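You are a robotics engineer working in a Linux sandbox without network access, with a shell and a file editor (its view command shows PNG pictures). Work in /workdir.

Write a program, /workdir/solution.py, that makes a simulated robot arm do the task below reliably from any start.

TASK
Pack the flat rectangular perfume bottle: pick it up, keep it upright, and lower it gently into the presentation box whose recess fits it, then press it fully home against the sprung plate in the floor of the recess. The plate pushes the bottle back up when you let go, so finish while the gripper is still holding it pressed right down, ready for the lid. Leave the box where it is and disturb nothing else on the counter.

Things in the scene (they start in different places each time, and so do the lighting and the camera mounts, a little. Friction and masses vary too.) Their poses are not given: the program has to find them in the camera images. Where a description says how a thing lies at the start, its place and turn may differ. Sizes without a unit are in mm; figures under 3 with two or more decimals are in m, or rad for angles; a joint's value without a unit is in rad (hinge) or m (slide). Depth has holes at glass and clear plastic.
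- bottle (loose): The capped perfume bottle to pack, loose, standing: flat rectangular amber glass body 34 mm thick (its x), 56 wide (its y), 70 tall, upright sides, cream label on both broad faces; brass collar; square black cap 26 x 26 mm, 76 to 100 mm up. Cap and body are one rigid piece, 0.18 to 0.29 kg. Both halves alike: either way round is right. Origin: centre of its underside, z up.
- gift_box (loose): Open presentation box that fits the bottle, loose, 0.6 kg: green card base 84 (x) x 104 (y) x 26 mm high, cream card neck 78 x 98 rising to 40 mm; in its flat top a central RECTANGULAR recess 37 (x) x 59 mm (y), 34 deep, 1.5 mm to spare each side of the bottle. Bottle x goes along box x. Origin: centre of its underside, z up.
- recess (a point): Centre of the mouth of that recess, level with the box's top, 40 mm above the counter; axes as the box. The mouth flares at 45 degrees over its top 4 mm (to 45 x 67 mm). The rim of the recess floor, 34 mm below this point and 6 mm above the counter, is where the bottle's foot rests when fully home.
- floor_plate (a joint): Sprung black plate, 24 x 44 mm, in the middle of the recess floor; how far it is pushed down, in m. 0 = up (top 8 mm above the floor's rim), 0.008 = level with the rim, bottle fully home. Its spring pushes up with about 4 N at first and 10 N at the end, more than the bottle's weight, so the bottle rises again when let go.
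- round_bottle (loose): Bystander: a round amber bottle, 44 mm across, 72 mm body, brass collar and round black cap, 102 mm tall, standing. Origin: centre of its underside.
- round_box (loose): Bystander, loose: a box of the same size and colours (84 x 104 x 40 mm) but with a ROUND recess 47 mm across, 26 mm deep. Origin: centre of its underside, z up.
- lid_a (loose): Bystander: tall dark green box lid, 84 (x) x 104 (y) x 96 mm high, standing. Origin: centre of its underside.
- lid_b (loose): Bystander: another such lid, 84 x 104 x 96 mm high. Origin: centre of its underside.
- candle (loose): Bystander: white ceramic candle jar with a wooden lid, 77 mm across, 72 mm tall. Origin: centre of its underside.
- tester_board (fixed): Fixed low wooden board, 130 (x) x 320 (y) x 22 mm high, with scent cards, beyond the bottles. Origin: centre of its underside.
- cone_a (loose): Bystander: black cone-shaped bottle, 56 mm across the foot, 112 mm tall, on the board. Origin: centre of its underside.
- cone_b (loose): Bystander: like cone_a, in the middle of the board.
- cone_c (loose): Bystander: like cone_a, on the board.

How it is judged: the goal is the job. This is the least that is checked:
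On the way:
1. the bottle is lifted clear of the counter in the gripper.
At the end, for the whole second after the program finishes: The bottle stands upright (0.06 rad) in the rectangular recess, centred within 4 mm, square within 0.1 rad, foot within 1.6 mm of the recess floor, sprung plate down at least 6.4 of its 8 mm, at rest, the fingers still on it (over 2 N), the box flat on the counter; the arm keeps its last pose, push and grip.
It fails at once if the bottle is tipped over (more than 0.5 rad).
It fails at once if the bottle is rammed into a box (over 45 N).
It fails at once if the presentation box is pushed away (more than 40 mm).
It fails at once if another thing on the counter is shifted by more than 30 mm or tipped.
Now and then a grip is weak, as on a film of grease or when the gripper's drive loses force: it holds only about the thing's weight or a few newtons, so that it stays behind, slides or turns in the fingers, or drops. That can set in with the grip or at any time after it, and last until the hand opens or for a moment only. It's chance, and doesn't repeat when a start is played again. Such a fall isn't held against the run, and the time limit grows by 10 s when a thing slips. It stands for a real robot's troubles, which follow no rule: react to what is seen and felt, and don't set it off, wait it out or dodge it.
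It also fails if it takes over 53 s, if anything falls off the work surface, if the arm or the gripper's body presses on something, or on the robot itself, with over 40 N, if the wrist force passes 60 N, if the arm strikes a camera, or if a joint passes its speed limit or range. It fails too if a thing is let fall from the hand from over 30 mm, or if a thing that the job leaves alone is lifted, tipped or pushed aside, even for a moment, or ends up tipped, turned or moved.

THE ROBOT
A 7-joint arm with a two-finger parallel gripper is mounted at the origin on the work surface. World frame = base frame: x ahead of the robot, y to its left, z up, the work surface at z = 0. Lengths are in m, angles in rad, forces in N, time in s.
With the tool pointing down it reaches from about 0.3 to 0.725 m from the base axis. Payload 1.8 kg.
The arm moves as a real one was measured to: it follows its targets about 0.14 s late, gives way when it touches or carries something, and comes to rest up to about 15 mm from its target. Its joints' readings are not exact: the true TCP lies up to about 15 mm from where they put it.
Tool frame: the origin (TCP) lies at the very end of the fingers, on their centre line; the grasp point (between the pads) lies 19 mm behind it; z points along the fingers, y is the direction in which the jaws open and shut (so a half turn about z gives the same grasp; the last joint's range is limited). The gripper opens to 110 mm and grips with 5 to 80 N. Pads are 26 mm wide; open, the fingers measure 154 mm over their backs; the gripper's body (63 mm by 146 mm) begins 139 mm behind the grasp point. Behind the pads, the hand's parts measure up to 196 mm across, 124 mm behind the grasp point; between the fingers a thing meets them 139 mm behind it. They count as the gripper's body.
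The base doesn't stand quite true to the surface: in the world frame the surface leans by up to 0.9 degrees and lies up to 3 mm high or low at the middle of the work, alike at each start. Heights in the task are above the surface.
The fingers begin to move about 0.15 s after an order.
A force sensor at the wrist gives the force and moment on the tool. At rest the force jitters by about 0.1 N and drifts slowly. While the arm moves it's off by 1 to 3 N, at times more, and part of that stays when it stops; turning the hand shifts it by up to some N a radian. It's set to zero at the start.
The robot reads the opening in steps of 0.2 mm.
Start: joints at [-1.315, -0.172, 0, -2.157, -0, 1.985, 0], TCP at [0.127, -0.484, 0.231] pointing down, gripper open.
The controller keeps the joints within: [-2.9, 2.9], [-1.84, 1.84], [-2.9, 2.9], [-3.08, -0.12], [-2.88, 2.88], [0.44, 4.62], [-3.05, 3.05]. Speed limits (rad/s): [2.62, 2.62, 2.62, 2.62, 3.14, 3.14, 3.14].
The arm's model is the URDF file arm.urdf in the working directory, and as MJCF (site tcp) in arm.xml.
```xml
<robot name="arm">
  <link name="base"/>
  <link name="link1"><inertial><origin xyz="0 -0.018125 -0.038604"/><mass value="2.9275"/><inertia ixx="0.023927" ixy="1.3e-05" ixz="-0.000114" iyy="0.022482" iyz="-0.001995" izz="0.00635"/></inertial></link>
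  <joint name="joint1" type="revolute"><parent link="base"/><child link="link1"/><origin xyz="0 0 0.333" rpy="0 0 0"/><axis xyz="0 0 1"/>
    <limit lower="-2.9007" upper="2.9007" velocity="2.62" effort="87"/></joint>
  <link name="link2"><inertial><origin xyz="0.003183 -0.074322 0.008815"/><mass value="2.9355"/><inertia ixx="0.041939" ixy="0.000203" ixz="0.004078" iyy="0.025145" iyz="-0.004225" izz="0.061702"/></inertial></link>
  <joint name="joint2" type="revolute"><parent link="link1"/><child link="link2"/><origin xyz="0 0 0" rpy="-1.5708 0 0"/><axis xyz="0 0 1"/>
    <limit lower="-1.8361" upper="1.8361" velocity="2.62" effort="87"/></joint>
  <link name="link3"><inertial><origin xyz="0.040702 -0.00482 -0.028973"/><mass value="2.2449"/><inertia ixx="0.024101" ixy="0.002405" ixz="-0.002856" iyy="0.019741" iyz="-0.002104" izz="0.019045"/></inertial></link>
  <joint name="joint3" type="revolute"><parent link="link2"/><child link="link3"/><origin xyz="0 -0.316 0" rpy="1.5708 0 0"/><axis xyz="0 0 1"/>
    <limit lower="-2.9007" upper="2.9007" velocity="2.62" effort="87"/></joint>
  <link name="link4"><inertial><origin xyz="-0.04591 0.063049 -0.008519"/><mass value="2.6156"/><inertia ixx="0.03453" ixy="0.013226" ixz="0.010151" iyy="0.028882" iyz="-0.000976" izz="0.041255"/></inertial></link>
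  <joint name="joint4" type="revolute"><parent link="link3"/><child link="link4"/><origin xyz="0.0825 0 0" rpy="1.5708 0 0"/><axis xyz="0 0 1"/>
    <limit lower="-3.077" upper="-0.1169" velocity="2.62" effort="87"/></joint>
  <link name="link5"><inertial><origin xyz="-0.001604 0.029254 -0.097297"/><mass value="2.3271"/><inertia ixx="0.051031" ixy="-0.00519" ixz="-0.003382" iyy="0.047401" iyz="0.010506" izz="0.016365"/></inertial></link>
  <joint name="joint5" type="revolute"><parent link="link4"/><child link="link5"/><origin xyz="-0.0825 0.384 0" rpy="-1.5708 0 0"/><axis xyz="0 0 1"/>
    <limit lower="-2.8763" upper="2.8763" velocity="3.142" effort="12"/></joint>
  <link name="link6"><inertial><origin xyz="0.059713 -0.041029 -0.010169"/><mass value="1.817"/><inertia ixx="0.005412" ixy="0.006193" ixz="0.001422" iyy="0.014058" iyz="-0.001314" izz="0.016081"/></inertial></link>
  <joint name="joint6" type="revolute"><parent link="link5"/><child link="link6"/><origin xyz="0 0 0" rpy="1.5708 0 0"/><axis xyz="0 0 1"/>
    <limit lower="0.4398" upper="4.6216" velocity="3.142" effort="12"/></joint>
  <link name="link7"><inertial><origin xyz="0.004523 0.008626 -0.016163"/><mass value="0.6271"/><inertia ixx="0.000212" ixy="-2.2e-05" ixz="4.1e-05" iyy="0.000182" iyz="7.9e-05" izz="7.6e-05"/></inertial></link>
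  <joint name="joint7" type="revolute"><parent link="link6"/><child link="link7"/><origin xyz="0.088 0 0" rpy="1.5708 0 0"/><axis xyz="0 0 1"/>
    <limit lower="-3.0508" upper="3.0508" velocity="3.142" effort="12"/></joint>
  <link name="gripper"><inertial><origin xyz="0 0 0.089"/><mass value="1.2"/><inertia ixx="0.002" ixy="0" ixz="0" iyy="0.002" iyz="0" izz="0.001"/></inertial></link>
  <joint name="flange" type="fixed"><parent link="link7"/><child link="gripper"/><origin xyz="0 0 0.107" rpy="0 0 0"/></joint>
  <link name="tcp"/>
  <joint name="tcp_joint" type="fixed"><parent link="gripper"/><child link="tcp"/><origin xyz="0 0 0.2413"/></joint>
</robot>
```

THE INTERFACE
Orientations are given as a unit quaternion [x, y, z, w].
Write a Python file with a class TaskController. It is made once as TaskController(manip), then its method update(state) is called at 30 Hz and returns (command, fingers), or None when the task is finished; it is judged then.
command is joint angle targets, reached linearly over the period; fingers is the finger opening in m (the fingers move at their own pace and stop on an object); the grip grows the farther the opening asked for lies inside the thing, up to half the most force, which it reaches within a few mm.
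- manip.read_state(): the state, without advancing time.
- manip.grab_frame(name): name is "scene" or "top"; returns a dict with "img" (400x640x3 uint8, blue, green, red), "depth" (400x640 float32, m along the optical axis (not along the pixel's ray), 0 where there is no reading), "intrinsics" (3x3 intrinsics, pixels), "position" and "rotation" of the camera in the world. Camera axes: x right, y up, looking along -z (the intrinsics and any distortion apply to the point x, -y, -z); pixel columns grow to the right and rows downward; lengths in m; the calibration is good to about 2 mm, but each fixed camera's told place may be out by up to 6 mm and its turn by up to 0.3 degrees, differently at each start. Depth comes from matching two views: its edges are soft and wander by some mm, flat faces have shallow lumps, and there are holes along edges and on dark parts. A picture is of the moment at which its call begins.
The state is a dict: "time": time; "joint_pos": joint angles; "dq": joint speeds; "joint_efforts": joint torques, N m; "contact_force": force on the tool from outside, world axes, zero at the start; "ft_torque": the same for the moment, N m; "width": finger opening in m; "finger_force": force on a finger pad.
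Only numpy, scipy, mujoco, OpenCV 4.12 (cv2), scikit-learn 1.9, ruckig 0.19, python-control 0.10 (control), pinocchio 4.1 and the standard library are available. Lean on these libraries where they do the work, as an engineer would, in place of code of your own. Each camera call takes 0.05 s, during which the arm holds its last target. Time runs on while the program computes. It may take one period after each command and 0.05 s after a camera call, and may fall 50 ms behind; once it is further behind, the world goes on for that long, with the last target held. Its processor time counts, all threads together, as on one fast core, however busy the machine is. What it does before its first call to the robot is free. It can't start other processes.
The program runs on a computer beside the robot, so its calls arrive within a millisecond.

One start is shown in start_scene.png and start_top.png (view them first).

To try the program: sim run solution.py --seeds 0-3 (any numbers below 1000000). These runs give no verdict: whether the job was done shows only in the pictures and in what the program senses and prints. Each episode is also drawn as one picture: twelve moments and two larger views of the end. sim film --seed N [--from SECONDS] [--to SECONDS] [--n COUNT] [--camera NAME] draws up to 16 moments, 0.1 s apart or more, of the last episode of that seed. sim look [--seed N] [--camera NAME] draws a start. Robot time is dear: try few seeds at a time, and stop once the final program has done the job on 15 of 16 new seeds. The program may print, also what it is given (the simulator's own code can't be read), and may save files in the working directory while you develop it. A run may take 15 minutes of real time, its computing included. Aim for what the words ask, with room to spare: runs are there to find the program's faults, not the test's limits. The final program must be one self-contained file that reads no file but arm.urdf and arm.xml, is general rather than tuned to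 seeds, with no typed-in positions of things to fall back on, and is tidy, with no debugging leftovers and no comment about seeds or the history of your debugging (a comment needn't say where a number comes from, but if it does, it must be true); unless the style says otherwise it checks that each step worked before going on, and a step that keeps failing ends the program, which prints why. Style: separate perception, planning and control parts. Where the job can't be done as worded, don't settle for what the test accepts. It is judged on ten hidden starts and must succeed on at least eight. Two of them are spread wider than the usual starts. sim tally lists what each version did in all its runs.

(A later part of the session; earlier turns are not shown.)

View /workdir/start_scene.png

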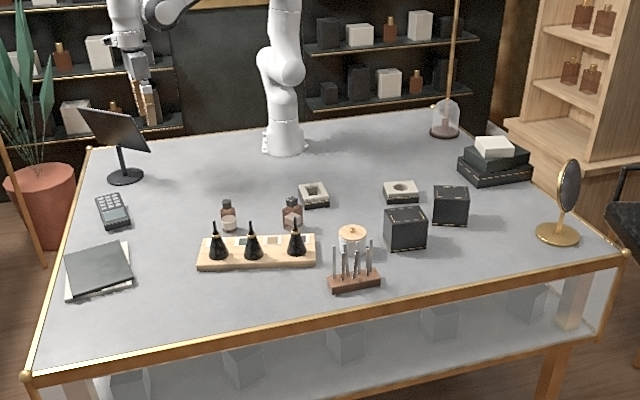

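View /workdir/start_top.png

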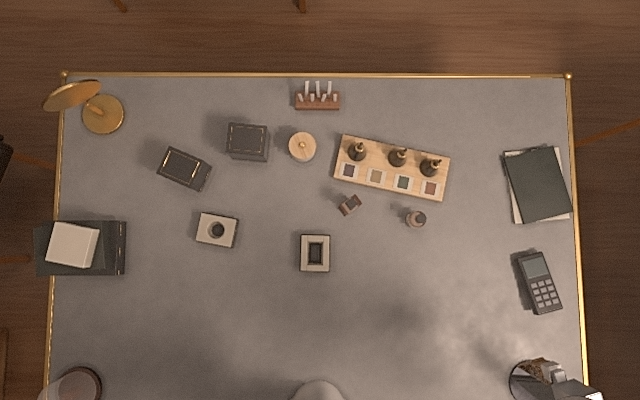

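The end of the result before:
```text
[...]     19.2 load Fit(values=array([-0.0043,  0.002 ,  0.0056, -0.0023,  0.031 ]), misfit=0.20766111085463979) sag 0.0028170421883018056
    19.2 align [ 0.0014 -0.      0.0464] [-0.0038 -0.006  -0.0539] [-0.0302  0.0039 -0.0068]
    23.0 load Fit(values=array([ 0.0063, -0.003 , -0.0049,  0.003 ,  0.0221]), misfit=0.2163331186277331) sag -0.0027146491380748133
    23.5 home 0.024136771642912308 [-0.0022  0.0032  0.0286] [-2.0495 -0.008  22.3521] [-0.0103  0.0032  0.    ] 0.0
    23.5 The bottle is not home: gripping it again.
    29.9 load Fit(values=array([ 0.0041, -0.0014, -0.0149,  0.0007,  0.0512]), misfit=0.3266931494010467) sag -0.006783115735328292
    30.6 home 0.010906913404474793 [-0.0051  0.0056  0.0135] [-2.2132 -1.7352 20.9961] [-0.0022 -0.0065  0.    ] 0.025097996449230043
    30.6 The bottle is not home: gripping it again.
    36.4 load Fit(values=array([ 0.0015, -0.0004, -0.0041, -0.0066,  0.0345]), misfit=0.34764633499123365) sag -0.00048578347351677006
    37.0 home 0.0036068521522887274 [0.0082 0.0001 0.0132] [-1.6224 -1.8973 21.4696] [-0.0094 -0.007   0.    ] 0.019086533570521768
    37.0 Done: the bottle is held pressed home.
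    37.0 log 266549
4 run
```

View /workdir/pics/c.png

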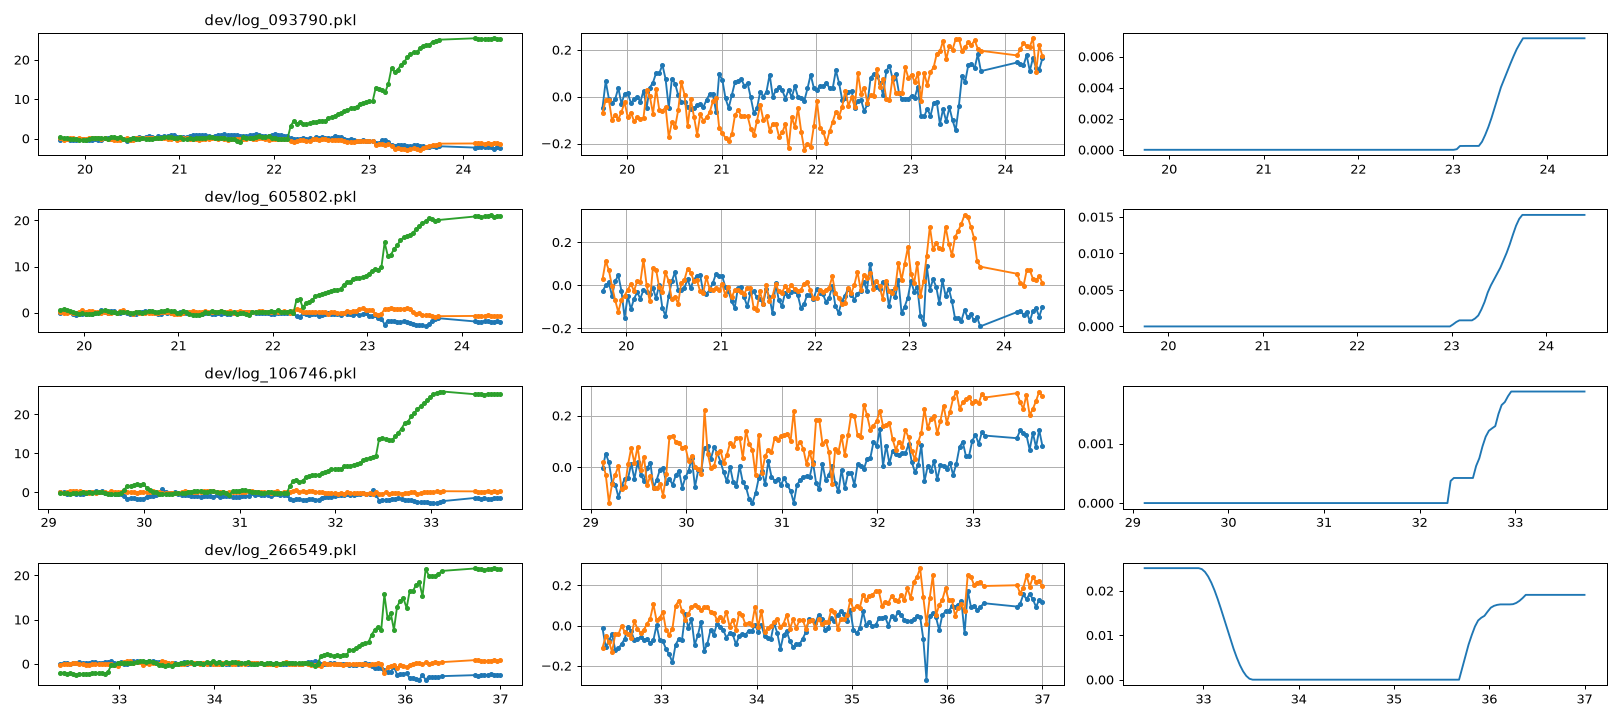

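```bash
cd /workdir; cat > dev/sh.py <<'E'
from lg import *
rows=[]
for k in sys.argv[1:]:
    L,Fr,Fi=pickle.load(open(f'dev/log_{k}.pkl','rb'));d={}
    for f in Fi:d.setdefault(f[0],f)
    ims=[]
    for _,v,s,b in list(d.values())[:9]:
        v=View(**dict(v,image=v['image'].astype('f4')));s=[Face(*f) for f in s];im=show(v,s,b,k=4,S=(54,80));p=Patch(v,s,b)
        raw=cv2.resize(p.crop(v.image),None,fx=4,fy=4,interpolation=0).astype('u1')[:320,:216];o=np.zeros((320,216,3),'u1');o[:len(raw),:raw.shape[1]]=raw;ims.append(np.vstack([o,im]))
    rows.append(np.hstack(ims+[0*ims[0]]*(9-len(ims))))
cv2.imwrite('pics/b.png',np.vstack(rows))
E
python3 dev/sh.py 106746 266549; ls pics
```

View /workdir/pics/b.png

```text
a.png
b.png
c.png
film_10_0.png
film_11_0.png
film_12_1.png
film_18_2.png
film_18_3.png
film_18_4.png
film_18_5.png
film_18_6.png
film_18_7.png
film_22_10.png
film_22_11.png
film_22_8.png
film_22_9.png
film_9_0.png
look_1.png
```

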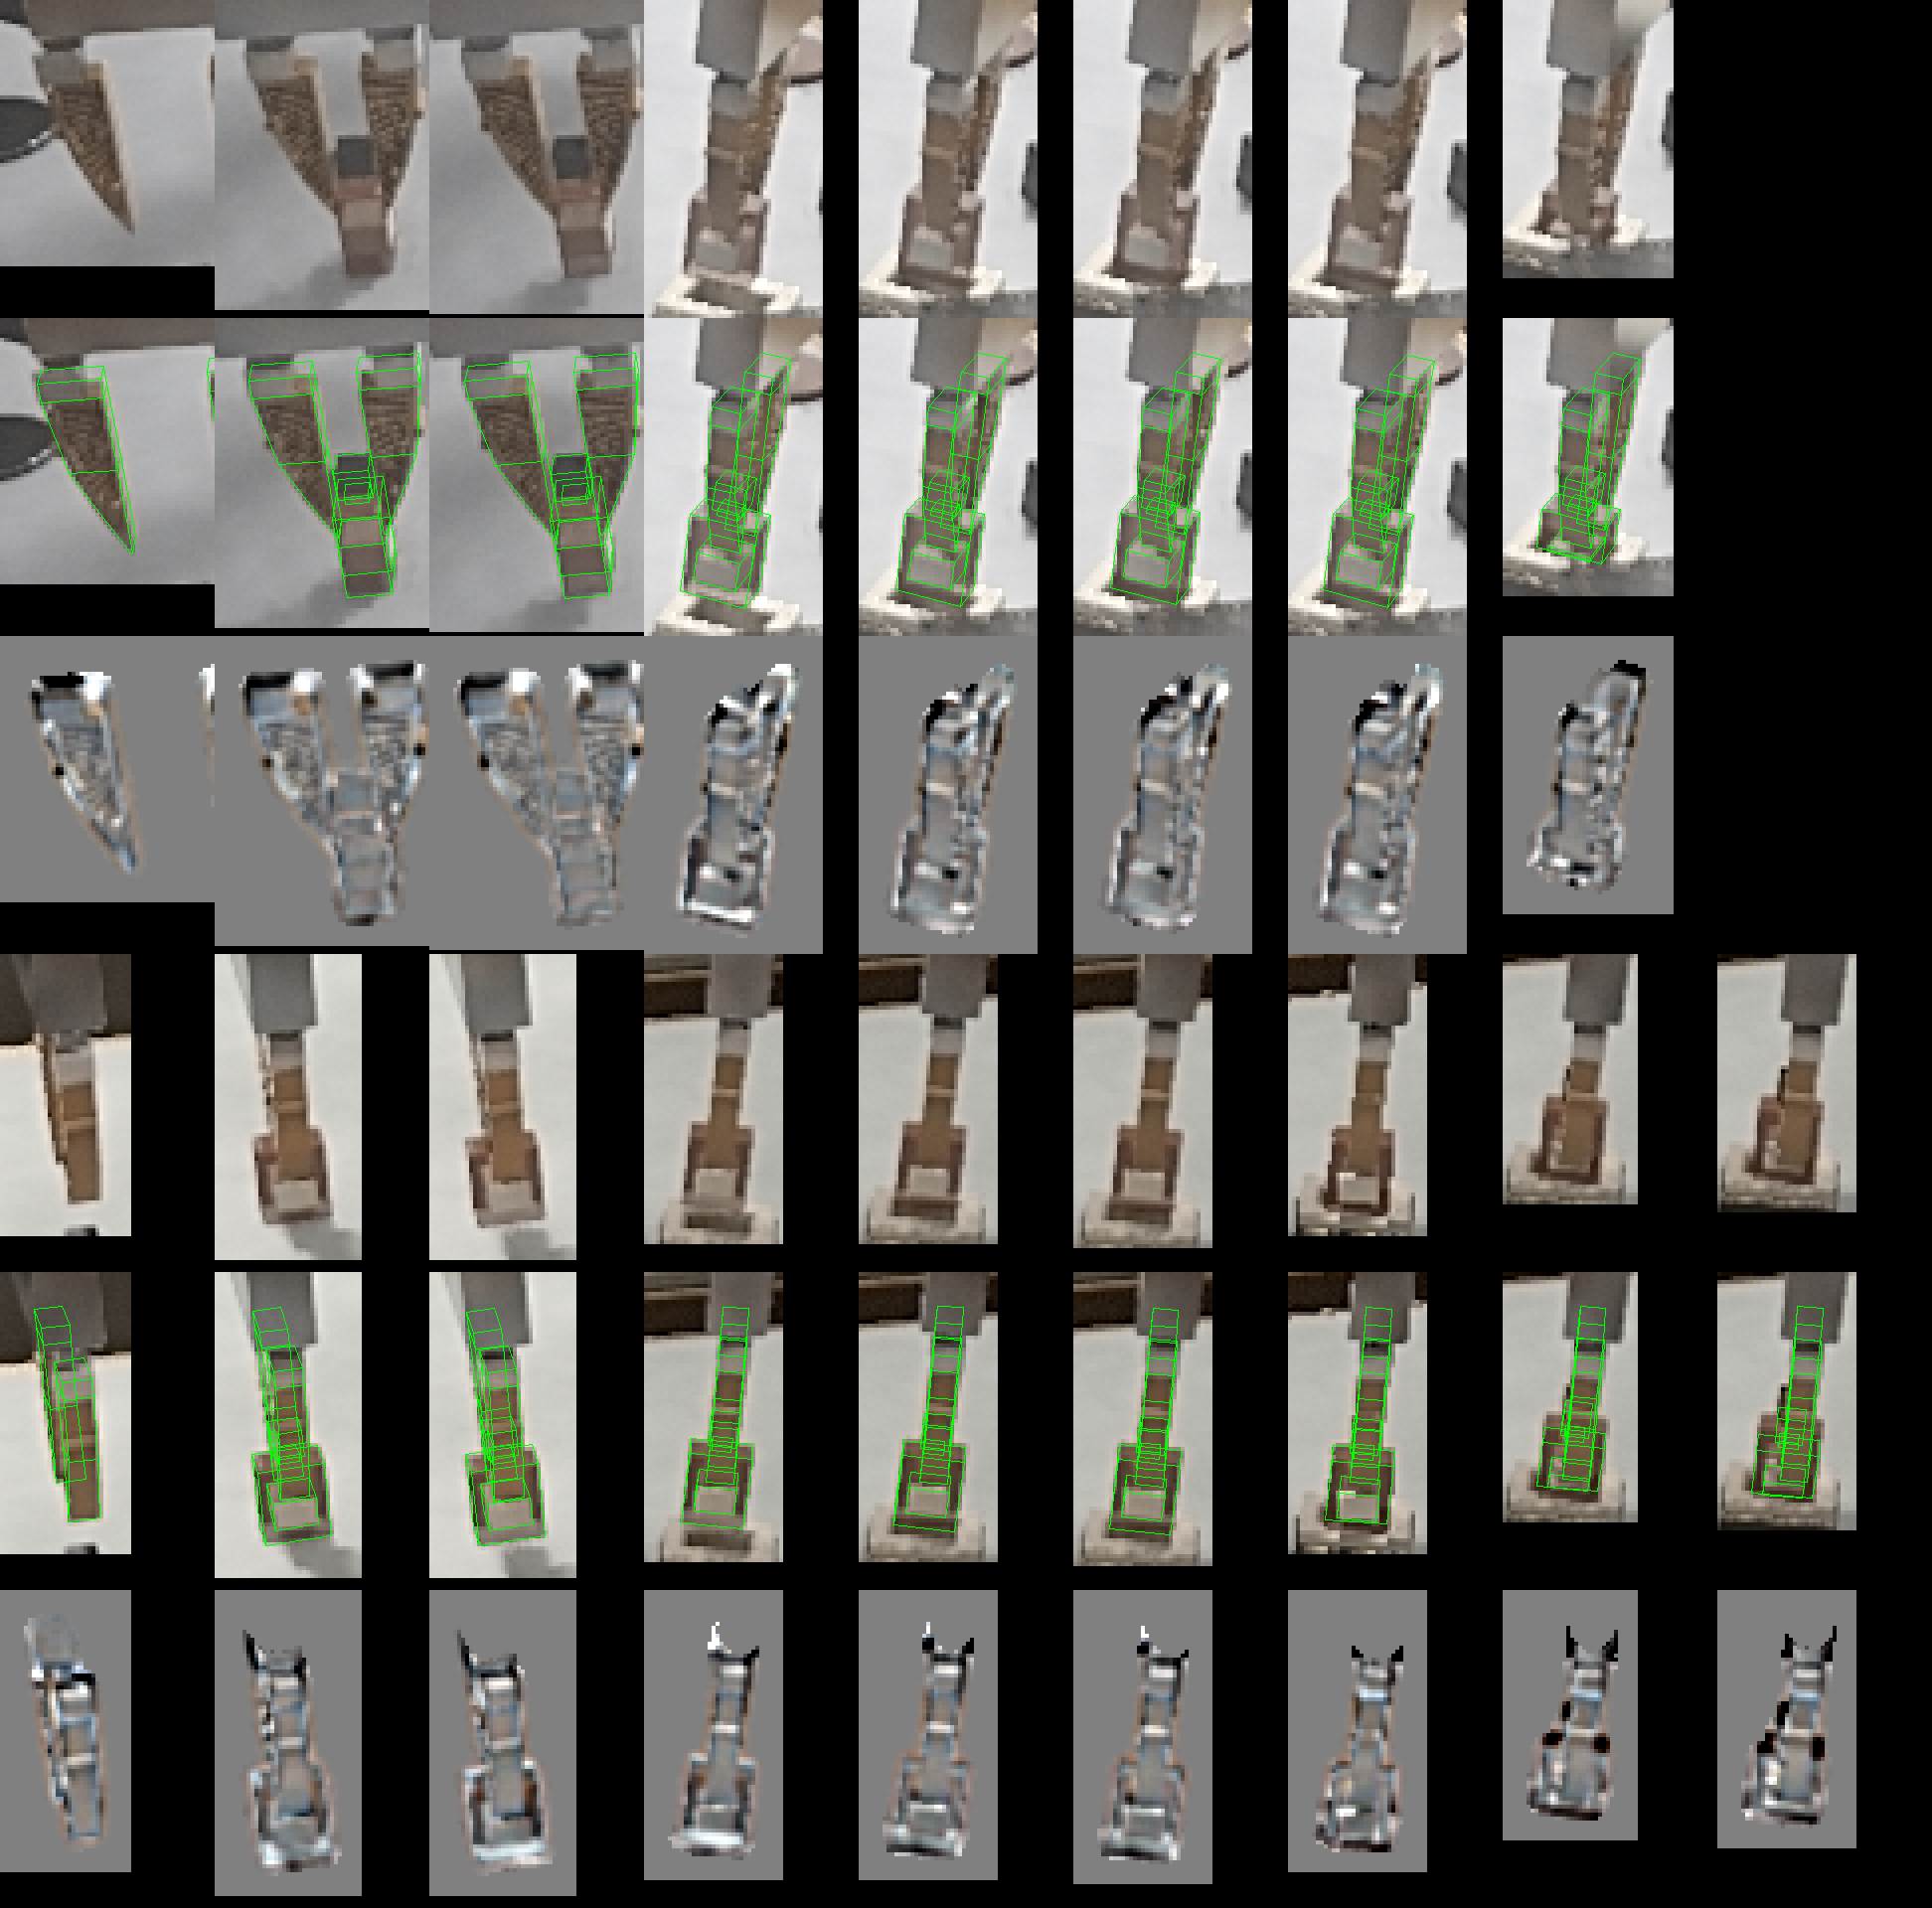

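```bash
cd /workdir; PYTHONPATH=dev python3 - <<'E'
from ed import *
span("def flat_bottle_shape","def round_bottle_shape",'''def flat_bottle_shape(p=(0.008, 0.056)):
    label = prism(rectangle(0.035, 0.035, 0.0145), 0.039, GREY)
    body = prism(rectangle(BOTTLE_THICKNESS - 2 * GLARE, BOTTLE_WIDTH - 2 * GLARE, GLARE),
                 SHOULDER_HEIGHT - GLARE, GLASS)
    perfume = prism(rectangle(0.027, 0.047, p[0]), p[1], GLASS)
    collar = prism(rectangle(0.017, 0.017, SHOULDER_HEIGHT), 0.076, BROWN)
    cap = prism(rectangle(0.026 - 2 * GLARE, 0.026 - 2 * GLARE, 0.076), BOTTLE_HEIGHT - GLARE, DARK)
    return label[0::2] + body + perfume + label[1::2] + collar + cap


''')
span("def finger_shape","FLAT_BOTTLE, ROUND",'''def finger_shape(p=(.024, .0015, .023, .019, .021, .034, .074, .040, .110, .133, .028, .036, .026, .022, .028, .026, .003)):
    """The finger on the +y side, with its holder: pad on y = 0, tip at z = 0."""
    tip, middle, knee, root = (rectangle(width, thickness, z, thickness / 2) for width, thickness, z in
                               ((p[0], p[1], 0), (p[2], p[3], 0.037), (p[4], p[5], p[6]), (p[4], p[7], 0.120)))
    rib = prism(rectangle(p[4], p[16], p[6], p[5] + p[16] / 2), p[6] + 0.005, BROWN)
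    holder = prism(rectangle(p[10], p[11], p[8], p[12]), p[9], GREY)
    slide = prism(rectangle(p[13], p[14], p[9], p[15]), 0.158, DARK)
    return band(tip, middle, BROWN) + band(middle, knee, BROWN) + band(knee, root, BROWN) + rib + holder + slide


def gripper_body_shape(p=(0.061, 0.144, 0.158)):
    """The lower edge of the gripper's body; the arm above it is left out of the fit."""
    edge, limit = rectangle(p[0], p[1], p[2]), rectangle(p[0], p[1], 0.185)
    return band(edge, limit, SHADE) + prism(limit, 0.190, UNKNOWN)


''')
rep("FINGER = finger_shape()","FINGER, GRIPPER_BODY = finger_shape(), gripper_body_shape()")
rep("BROWN, GLASS = (75, 95, 118), (90, 97, 120)","BROWN, GLASS, UNKNOWN = (75, 95, 118), (90, 97, 120), (0, 0, 0)")
rep("return far + list(held) + near","return far + list(held) + near + GRIPPER_BODY")
rep('"""Both fingers and what is held between them, the far finger first."""','"""The gripper and what it holds, the far finger first."""')
span("        cover, _, _ = self.paint(shape)","        image = cv2.Gauss",'''        cover, colours, _ = self.paint(shape)
        distance = ndimage.distance_transform_edt(cover[..., 0] > 0.5)
        nearest = ((corners - view.position) @ view.rotation[:, 2]).min()
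        hidden = self.crop((view.depth < nearest - 0.04).astype(np.float32)) > 0.5
        unknown = cover @ (colours == UNKNOWN).all(1) > 0.5
        self.used = (distance <= 3) & ~ndimage.binary_dilation(hidden | unknown, np.ones((7, 7)))
        if self.used.sum() < 60:
            raise StepFailed("something hides the work from the camera")
''')
rep("OVERSAMPLE, MARGIN, BLUR = 5, 8, 0.6","OVERSAMPLE, MARGIN, BLUR = 5, 6, 0.6")
rep('''        scores = cv2.matchTemplate(self.crop(self.view.image, reach) @ brightness_and_redness,
                                   cover @ colours @ brightness''','''        template = cover[..., 1:] @ colours[1:]
        template[self.used] += cover[self.used][:, :1] * self.background
        scores = cv2.matchTemplate(self.crop(self.view.image, reach) @ brightness_and_redness,
                                   template @ brightness''')
rep('''        pixel = view.project(centre) + Patch(view, shape).search(shape, reach)''','''        pixel = view.project(centre) + Patch(view, shape, backdrop).search(shape, reach)''')
rep('''        template = cover[..., 1:] @ colours[1:]
        template[self.used] += cover[self.used][:, :1] * self.background
''','''        template = cover[..., 1:] @ colours[1:] + cover[..., :1] * self.behind
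''')
span("        behind = np.ones_like","        self.pixels =",'''        self.behind = np.full_like(image, GREY)
        if backdrop is not None:
            self.behind = cv2.GaussianBlur(self.crop(backdrop), (0, 0), self.BLUR)
        outside = (distance > 2.5).astype(np.float32)[..., None]
        now, before = (cv2.GaussianBlur(i * outside, (61, 61), 2.5) + 1e-20 for i in (image, self.behind))
        self.background = (self.behind * now / before)[self.used]
''')
rep("def hand_height(",'''def without_bottle(scene, bottle):
    """The scene camera's image with the bottle painted out."""
    shape = placed(FLAT_BOTTLE, Pose(bottle.position, turn(bottle.yaw)))
    pixels = scene.shifted(bottle.scene_shift).project(np.vstack([f.corners for f in shape]))
    mask = cv2.fillConvexPoly(np.zeros(scene.depth.shape, np.uint8), cv2.convexHull(np.int32(pixels.round())), 1)
    mask = cv2.dilate(mask, np.ones((7, 7)))
    return np.float32(cv2.inpaint(np.uint8(scene.image.round()), mask, 3, cv2.INPAINT_NS))


def hand_height(''')
rep("        self.backdrop = scene.image\n","")
rep("        self.obstacles = find_obstacles(top, self.bottle, self.box)\n","        self.obstacles = find_obstacles(top, self.bottle, self.box)\n        self.backdrop = without_bottle(scene, self.bottle)\n")
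E
cat > dev/ds.py <<'E'
from lg import *
import glob
solution.print=lambda *a:0
out=[]
for f in sorted(glob.glob('dev/log_*')):
    k=f[8:14];L,Fr,Fi=pickle.load(open(f,'rb'));d={}
    e=Perception(Fake({n:[dict(x[2],depth=x[2]['depth'].astype('f4')) for x in Fr if x[1]==n] for n in('top','scene')}))
    for x in Fi:d.setdefault(x[0],x)
    for i,(t,v,s,b) in enumerate(d.values()):
        if k=='266549' and t>25: continue
        l=[l for l in L if l['time']==t][0];R=Rotation.from_rotvec(l['rot']).as_matrix()@turn(*l['tg'][3:])
        if i==1:h=l['p'][2];off=l['off']
        p0=l['p'].copy()
        if i==0:p0[:2]-=l['off'][:2]
        elif i>2:p0[:2]+=(off-l['off'])[:2]
        out.append(dict(k=k,t=t,i=i,view=View(**dict(v,image=v['image'].astype('f4'))),bd=e.backdrop,hand=Pose(l['p'],R),p0=p0,w=l['width'],h=h if i else None,sunk=.04*(i>2 and l['p'][2]<.07),box=e.box))
pickle.dump(out,open('dev/ds.pkl','wb'));print(len(out))
E
cat > dev/t7.py <<'E'
from lg import *
from multiprocessing import Pool
D=[d for d in pickle.load(open('dev/ds.pkl','rb')) if not(d['k'] in('676863','281469') and d['i']>2) and d['i']<5]
def mk(p,d):
    F,B,O=finger_shape(p[:17]),gripper_body_shape(p[17:20]),flat_bottle_shape(p[20:22]);H=d['hand']
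    def b(v):
        solution.FINGER,solution.GRIPPER_BODY=F,B;h=Pose(H.position+[v[0],v[1],0],H.rotation)
        held=above(placed(O,Pose(h.position+h.rotation@[v[2],0,-d['h']+p[22]],h.rotation@turn(np.pi/2))),d['sunk']) if d['h'] else []
        return hand_shape(d['view'],h,d['w'],held)
    return b
ST=np.array([.002,.001,.001])
def job(a):
    j,p,v=a;d=D[j];b=mk(p,d)
    f=fit_shape(d['view'],b,v if v is not None else [*(d['p0']-d['hand'].position)[:2],0],ST,d['bd'],reach=8*(v is None));v=f.values
    P=Patch(d['view'],b(v),d['bd']);P.reweight(b(v));r=P.residuals(b(v)).ravel()
    J=np.array([(P.residuals(mk(p+s,d)(v))-P.residuals(mk(p-s,d)(v))).ravel()/2 for s in np.eye(len(p))*.0014]).T
    K=np.array([(P.residuals(b(v+s))-P.residuals(b(v-s))).ravel()/2 for s in np.diag(ST)]).T
    J=J-K@np.linalg.lstsq(K,J)[0];return v,J.T@J,J.T@r,f.misfit
p=np.r_[finger_shape.__defaults__[0],gripper_body_shape.__defaults__[0],.008,.056,0];V=[None]*len(D)
with Pool(4) as pool:
  for it in range(14):
    R=pool.map(job,[(j,p,V[j] if it!=6 else None) for j in range(len(D))]);V=[r[0] for r in R];H=sum(r[1] for r in R)
    p=p-.0014*np.clip(1.5*np.linalg.solve(H+np.eye(len(p)),sum(r[2] for r in R)),-2,2)
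    if it%3==1:print((p*1e3).round(1),np.mean([r[3] for r in R]))
ims=[show(d['view'],mk(p,d)(v),d['bd'],k=4,S=(66,100)) for d,v in zip(D,V) if d['i']==3 or (d['i']==0 and d['k']<'27')][:14]
cv2.imwrite('pics/b.png',np.vstack([np.hstack(ims[:7]),np.hstack(ims[7:])]))
E
export OMP_NUM_THREADS=1; python3 dev/ds.py; time python3 dev/t7.py
```

View /workdir/pics/b.png

```text
75
[ 23.3   3.6  22.9  21.6  23.7  34.5  76.4  39.9 115.2 136.   26.2  31.2  25.6  24.1  29.6  25.5   3.2  62.1 138.4 163.6  11.3  57.9  -2.4] 0.2317474868519424
[ 23.2   3.5  23.   21.4  23.8  34.6  77.8  39.5 117.  140.   26.7  30.2  26.2  24.9  28.3  25.3   4.2  61.  130.  171.7  16.3  58.8  -3. ] 0.19568166553942407
[ 23.1   3.4  23.1  21.3  23.8  34.6  77.9  39.5 117.  140.7  26.8  29.3  26.5  24.9  27.5  24.4   4.2  57.1 121.8 175.8  16.5  60.5  -2.9] 0.1926495827348452
[ 23.2   3.3  23.2  21.2  23.8  34.6  78.   39.5 117.1 140.9  26.8  28.9  26.7  24.8  27.7  23.4   4.2  53.  117.5 175.8  16.3  63.6  -2.9] 0.1926245220763152
[ 23.2   3.3  23.2  21.2  23.8  34.6  77.9  39.5 117.1 140.9  26.8  28.9  26.7  24.8  27.4  23.1   4.2  52.4 116.  176.4  16.3  66.8  -2.9] 0.19126058238288915

real	2m46.785s
user	8m58.360s
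sys	1m12.669s
```

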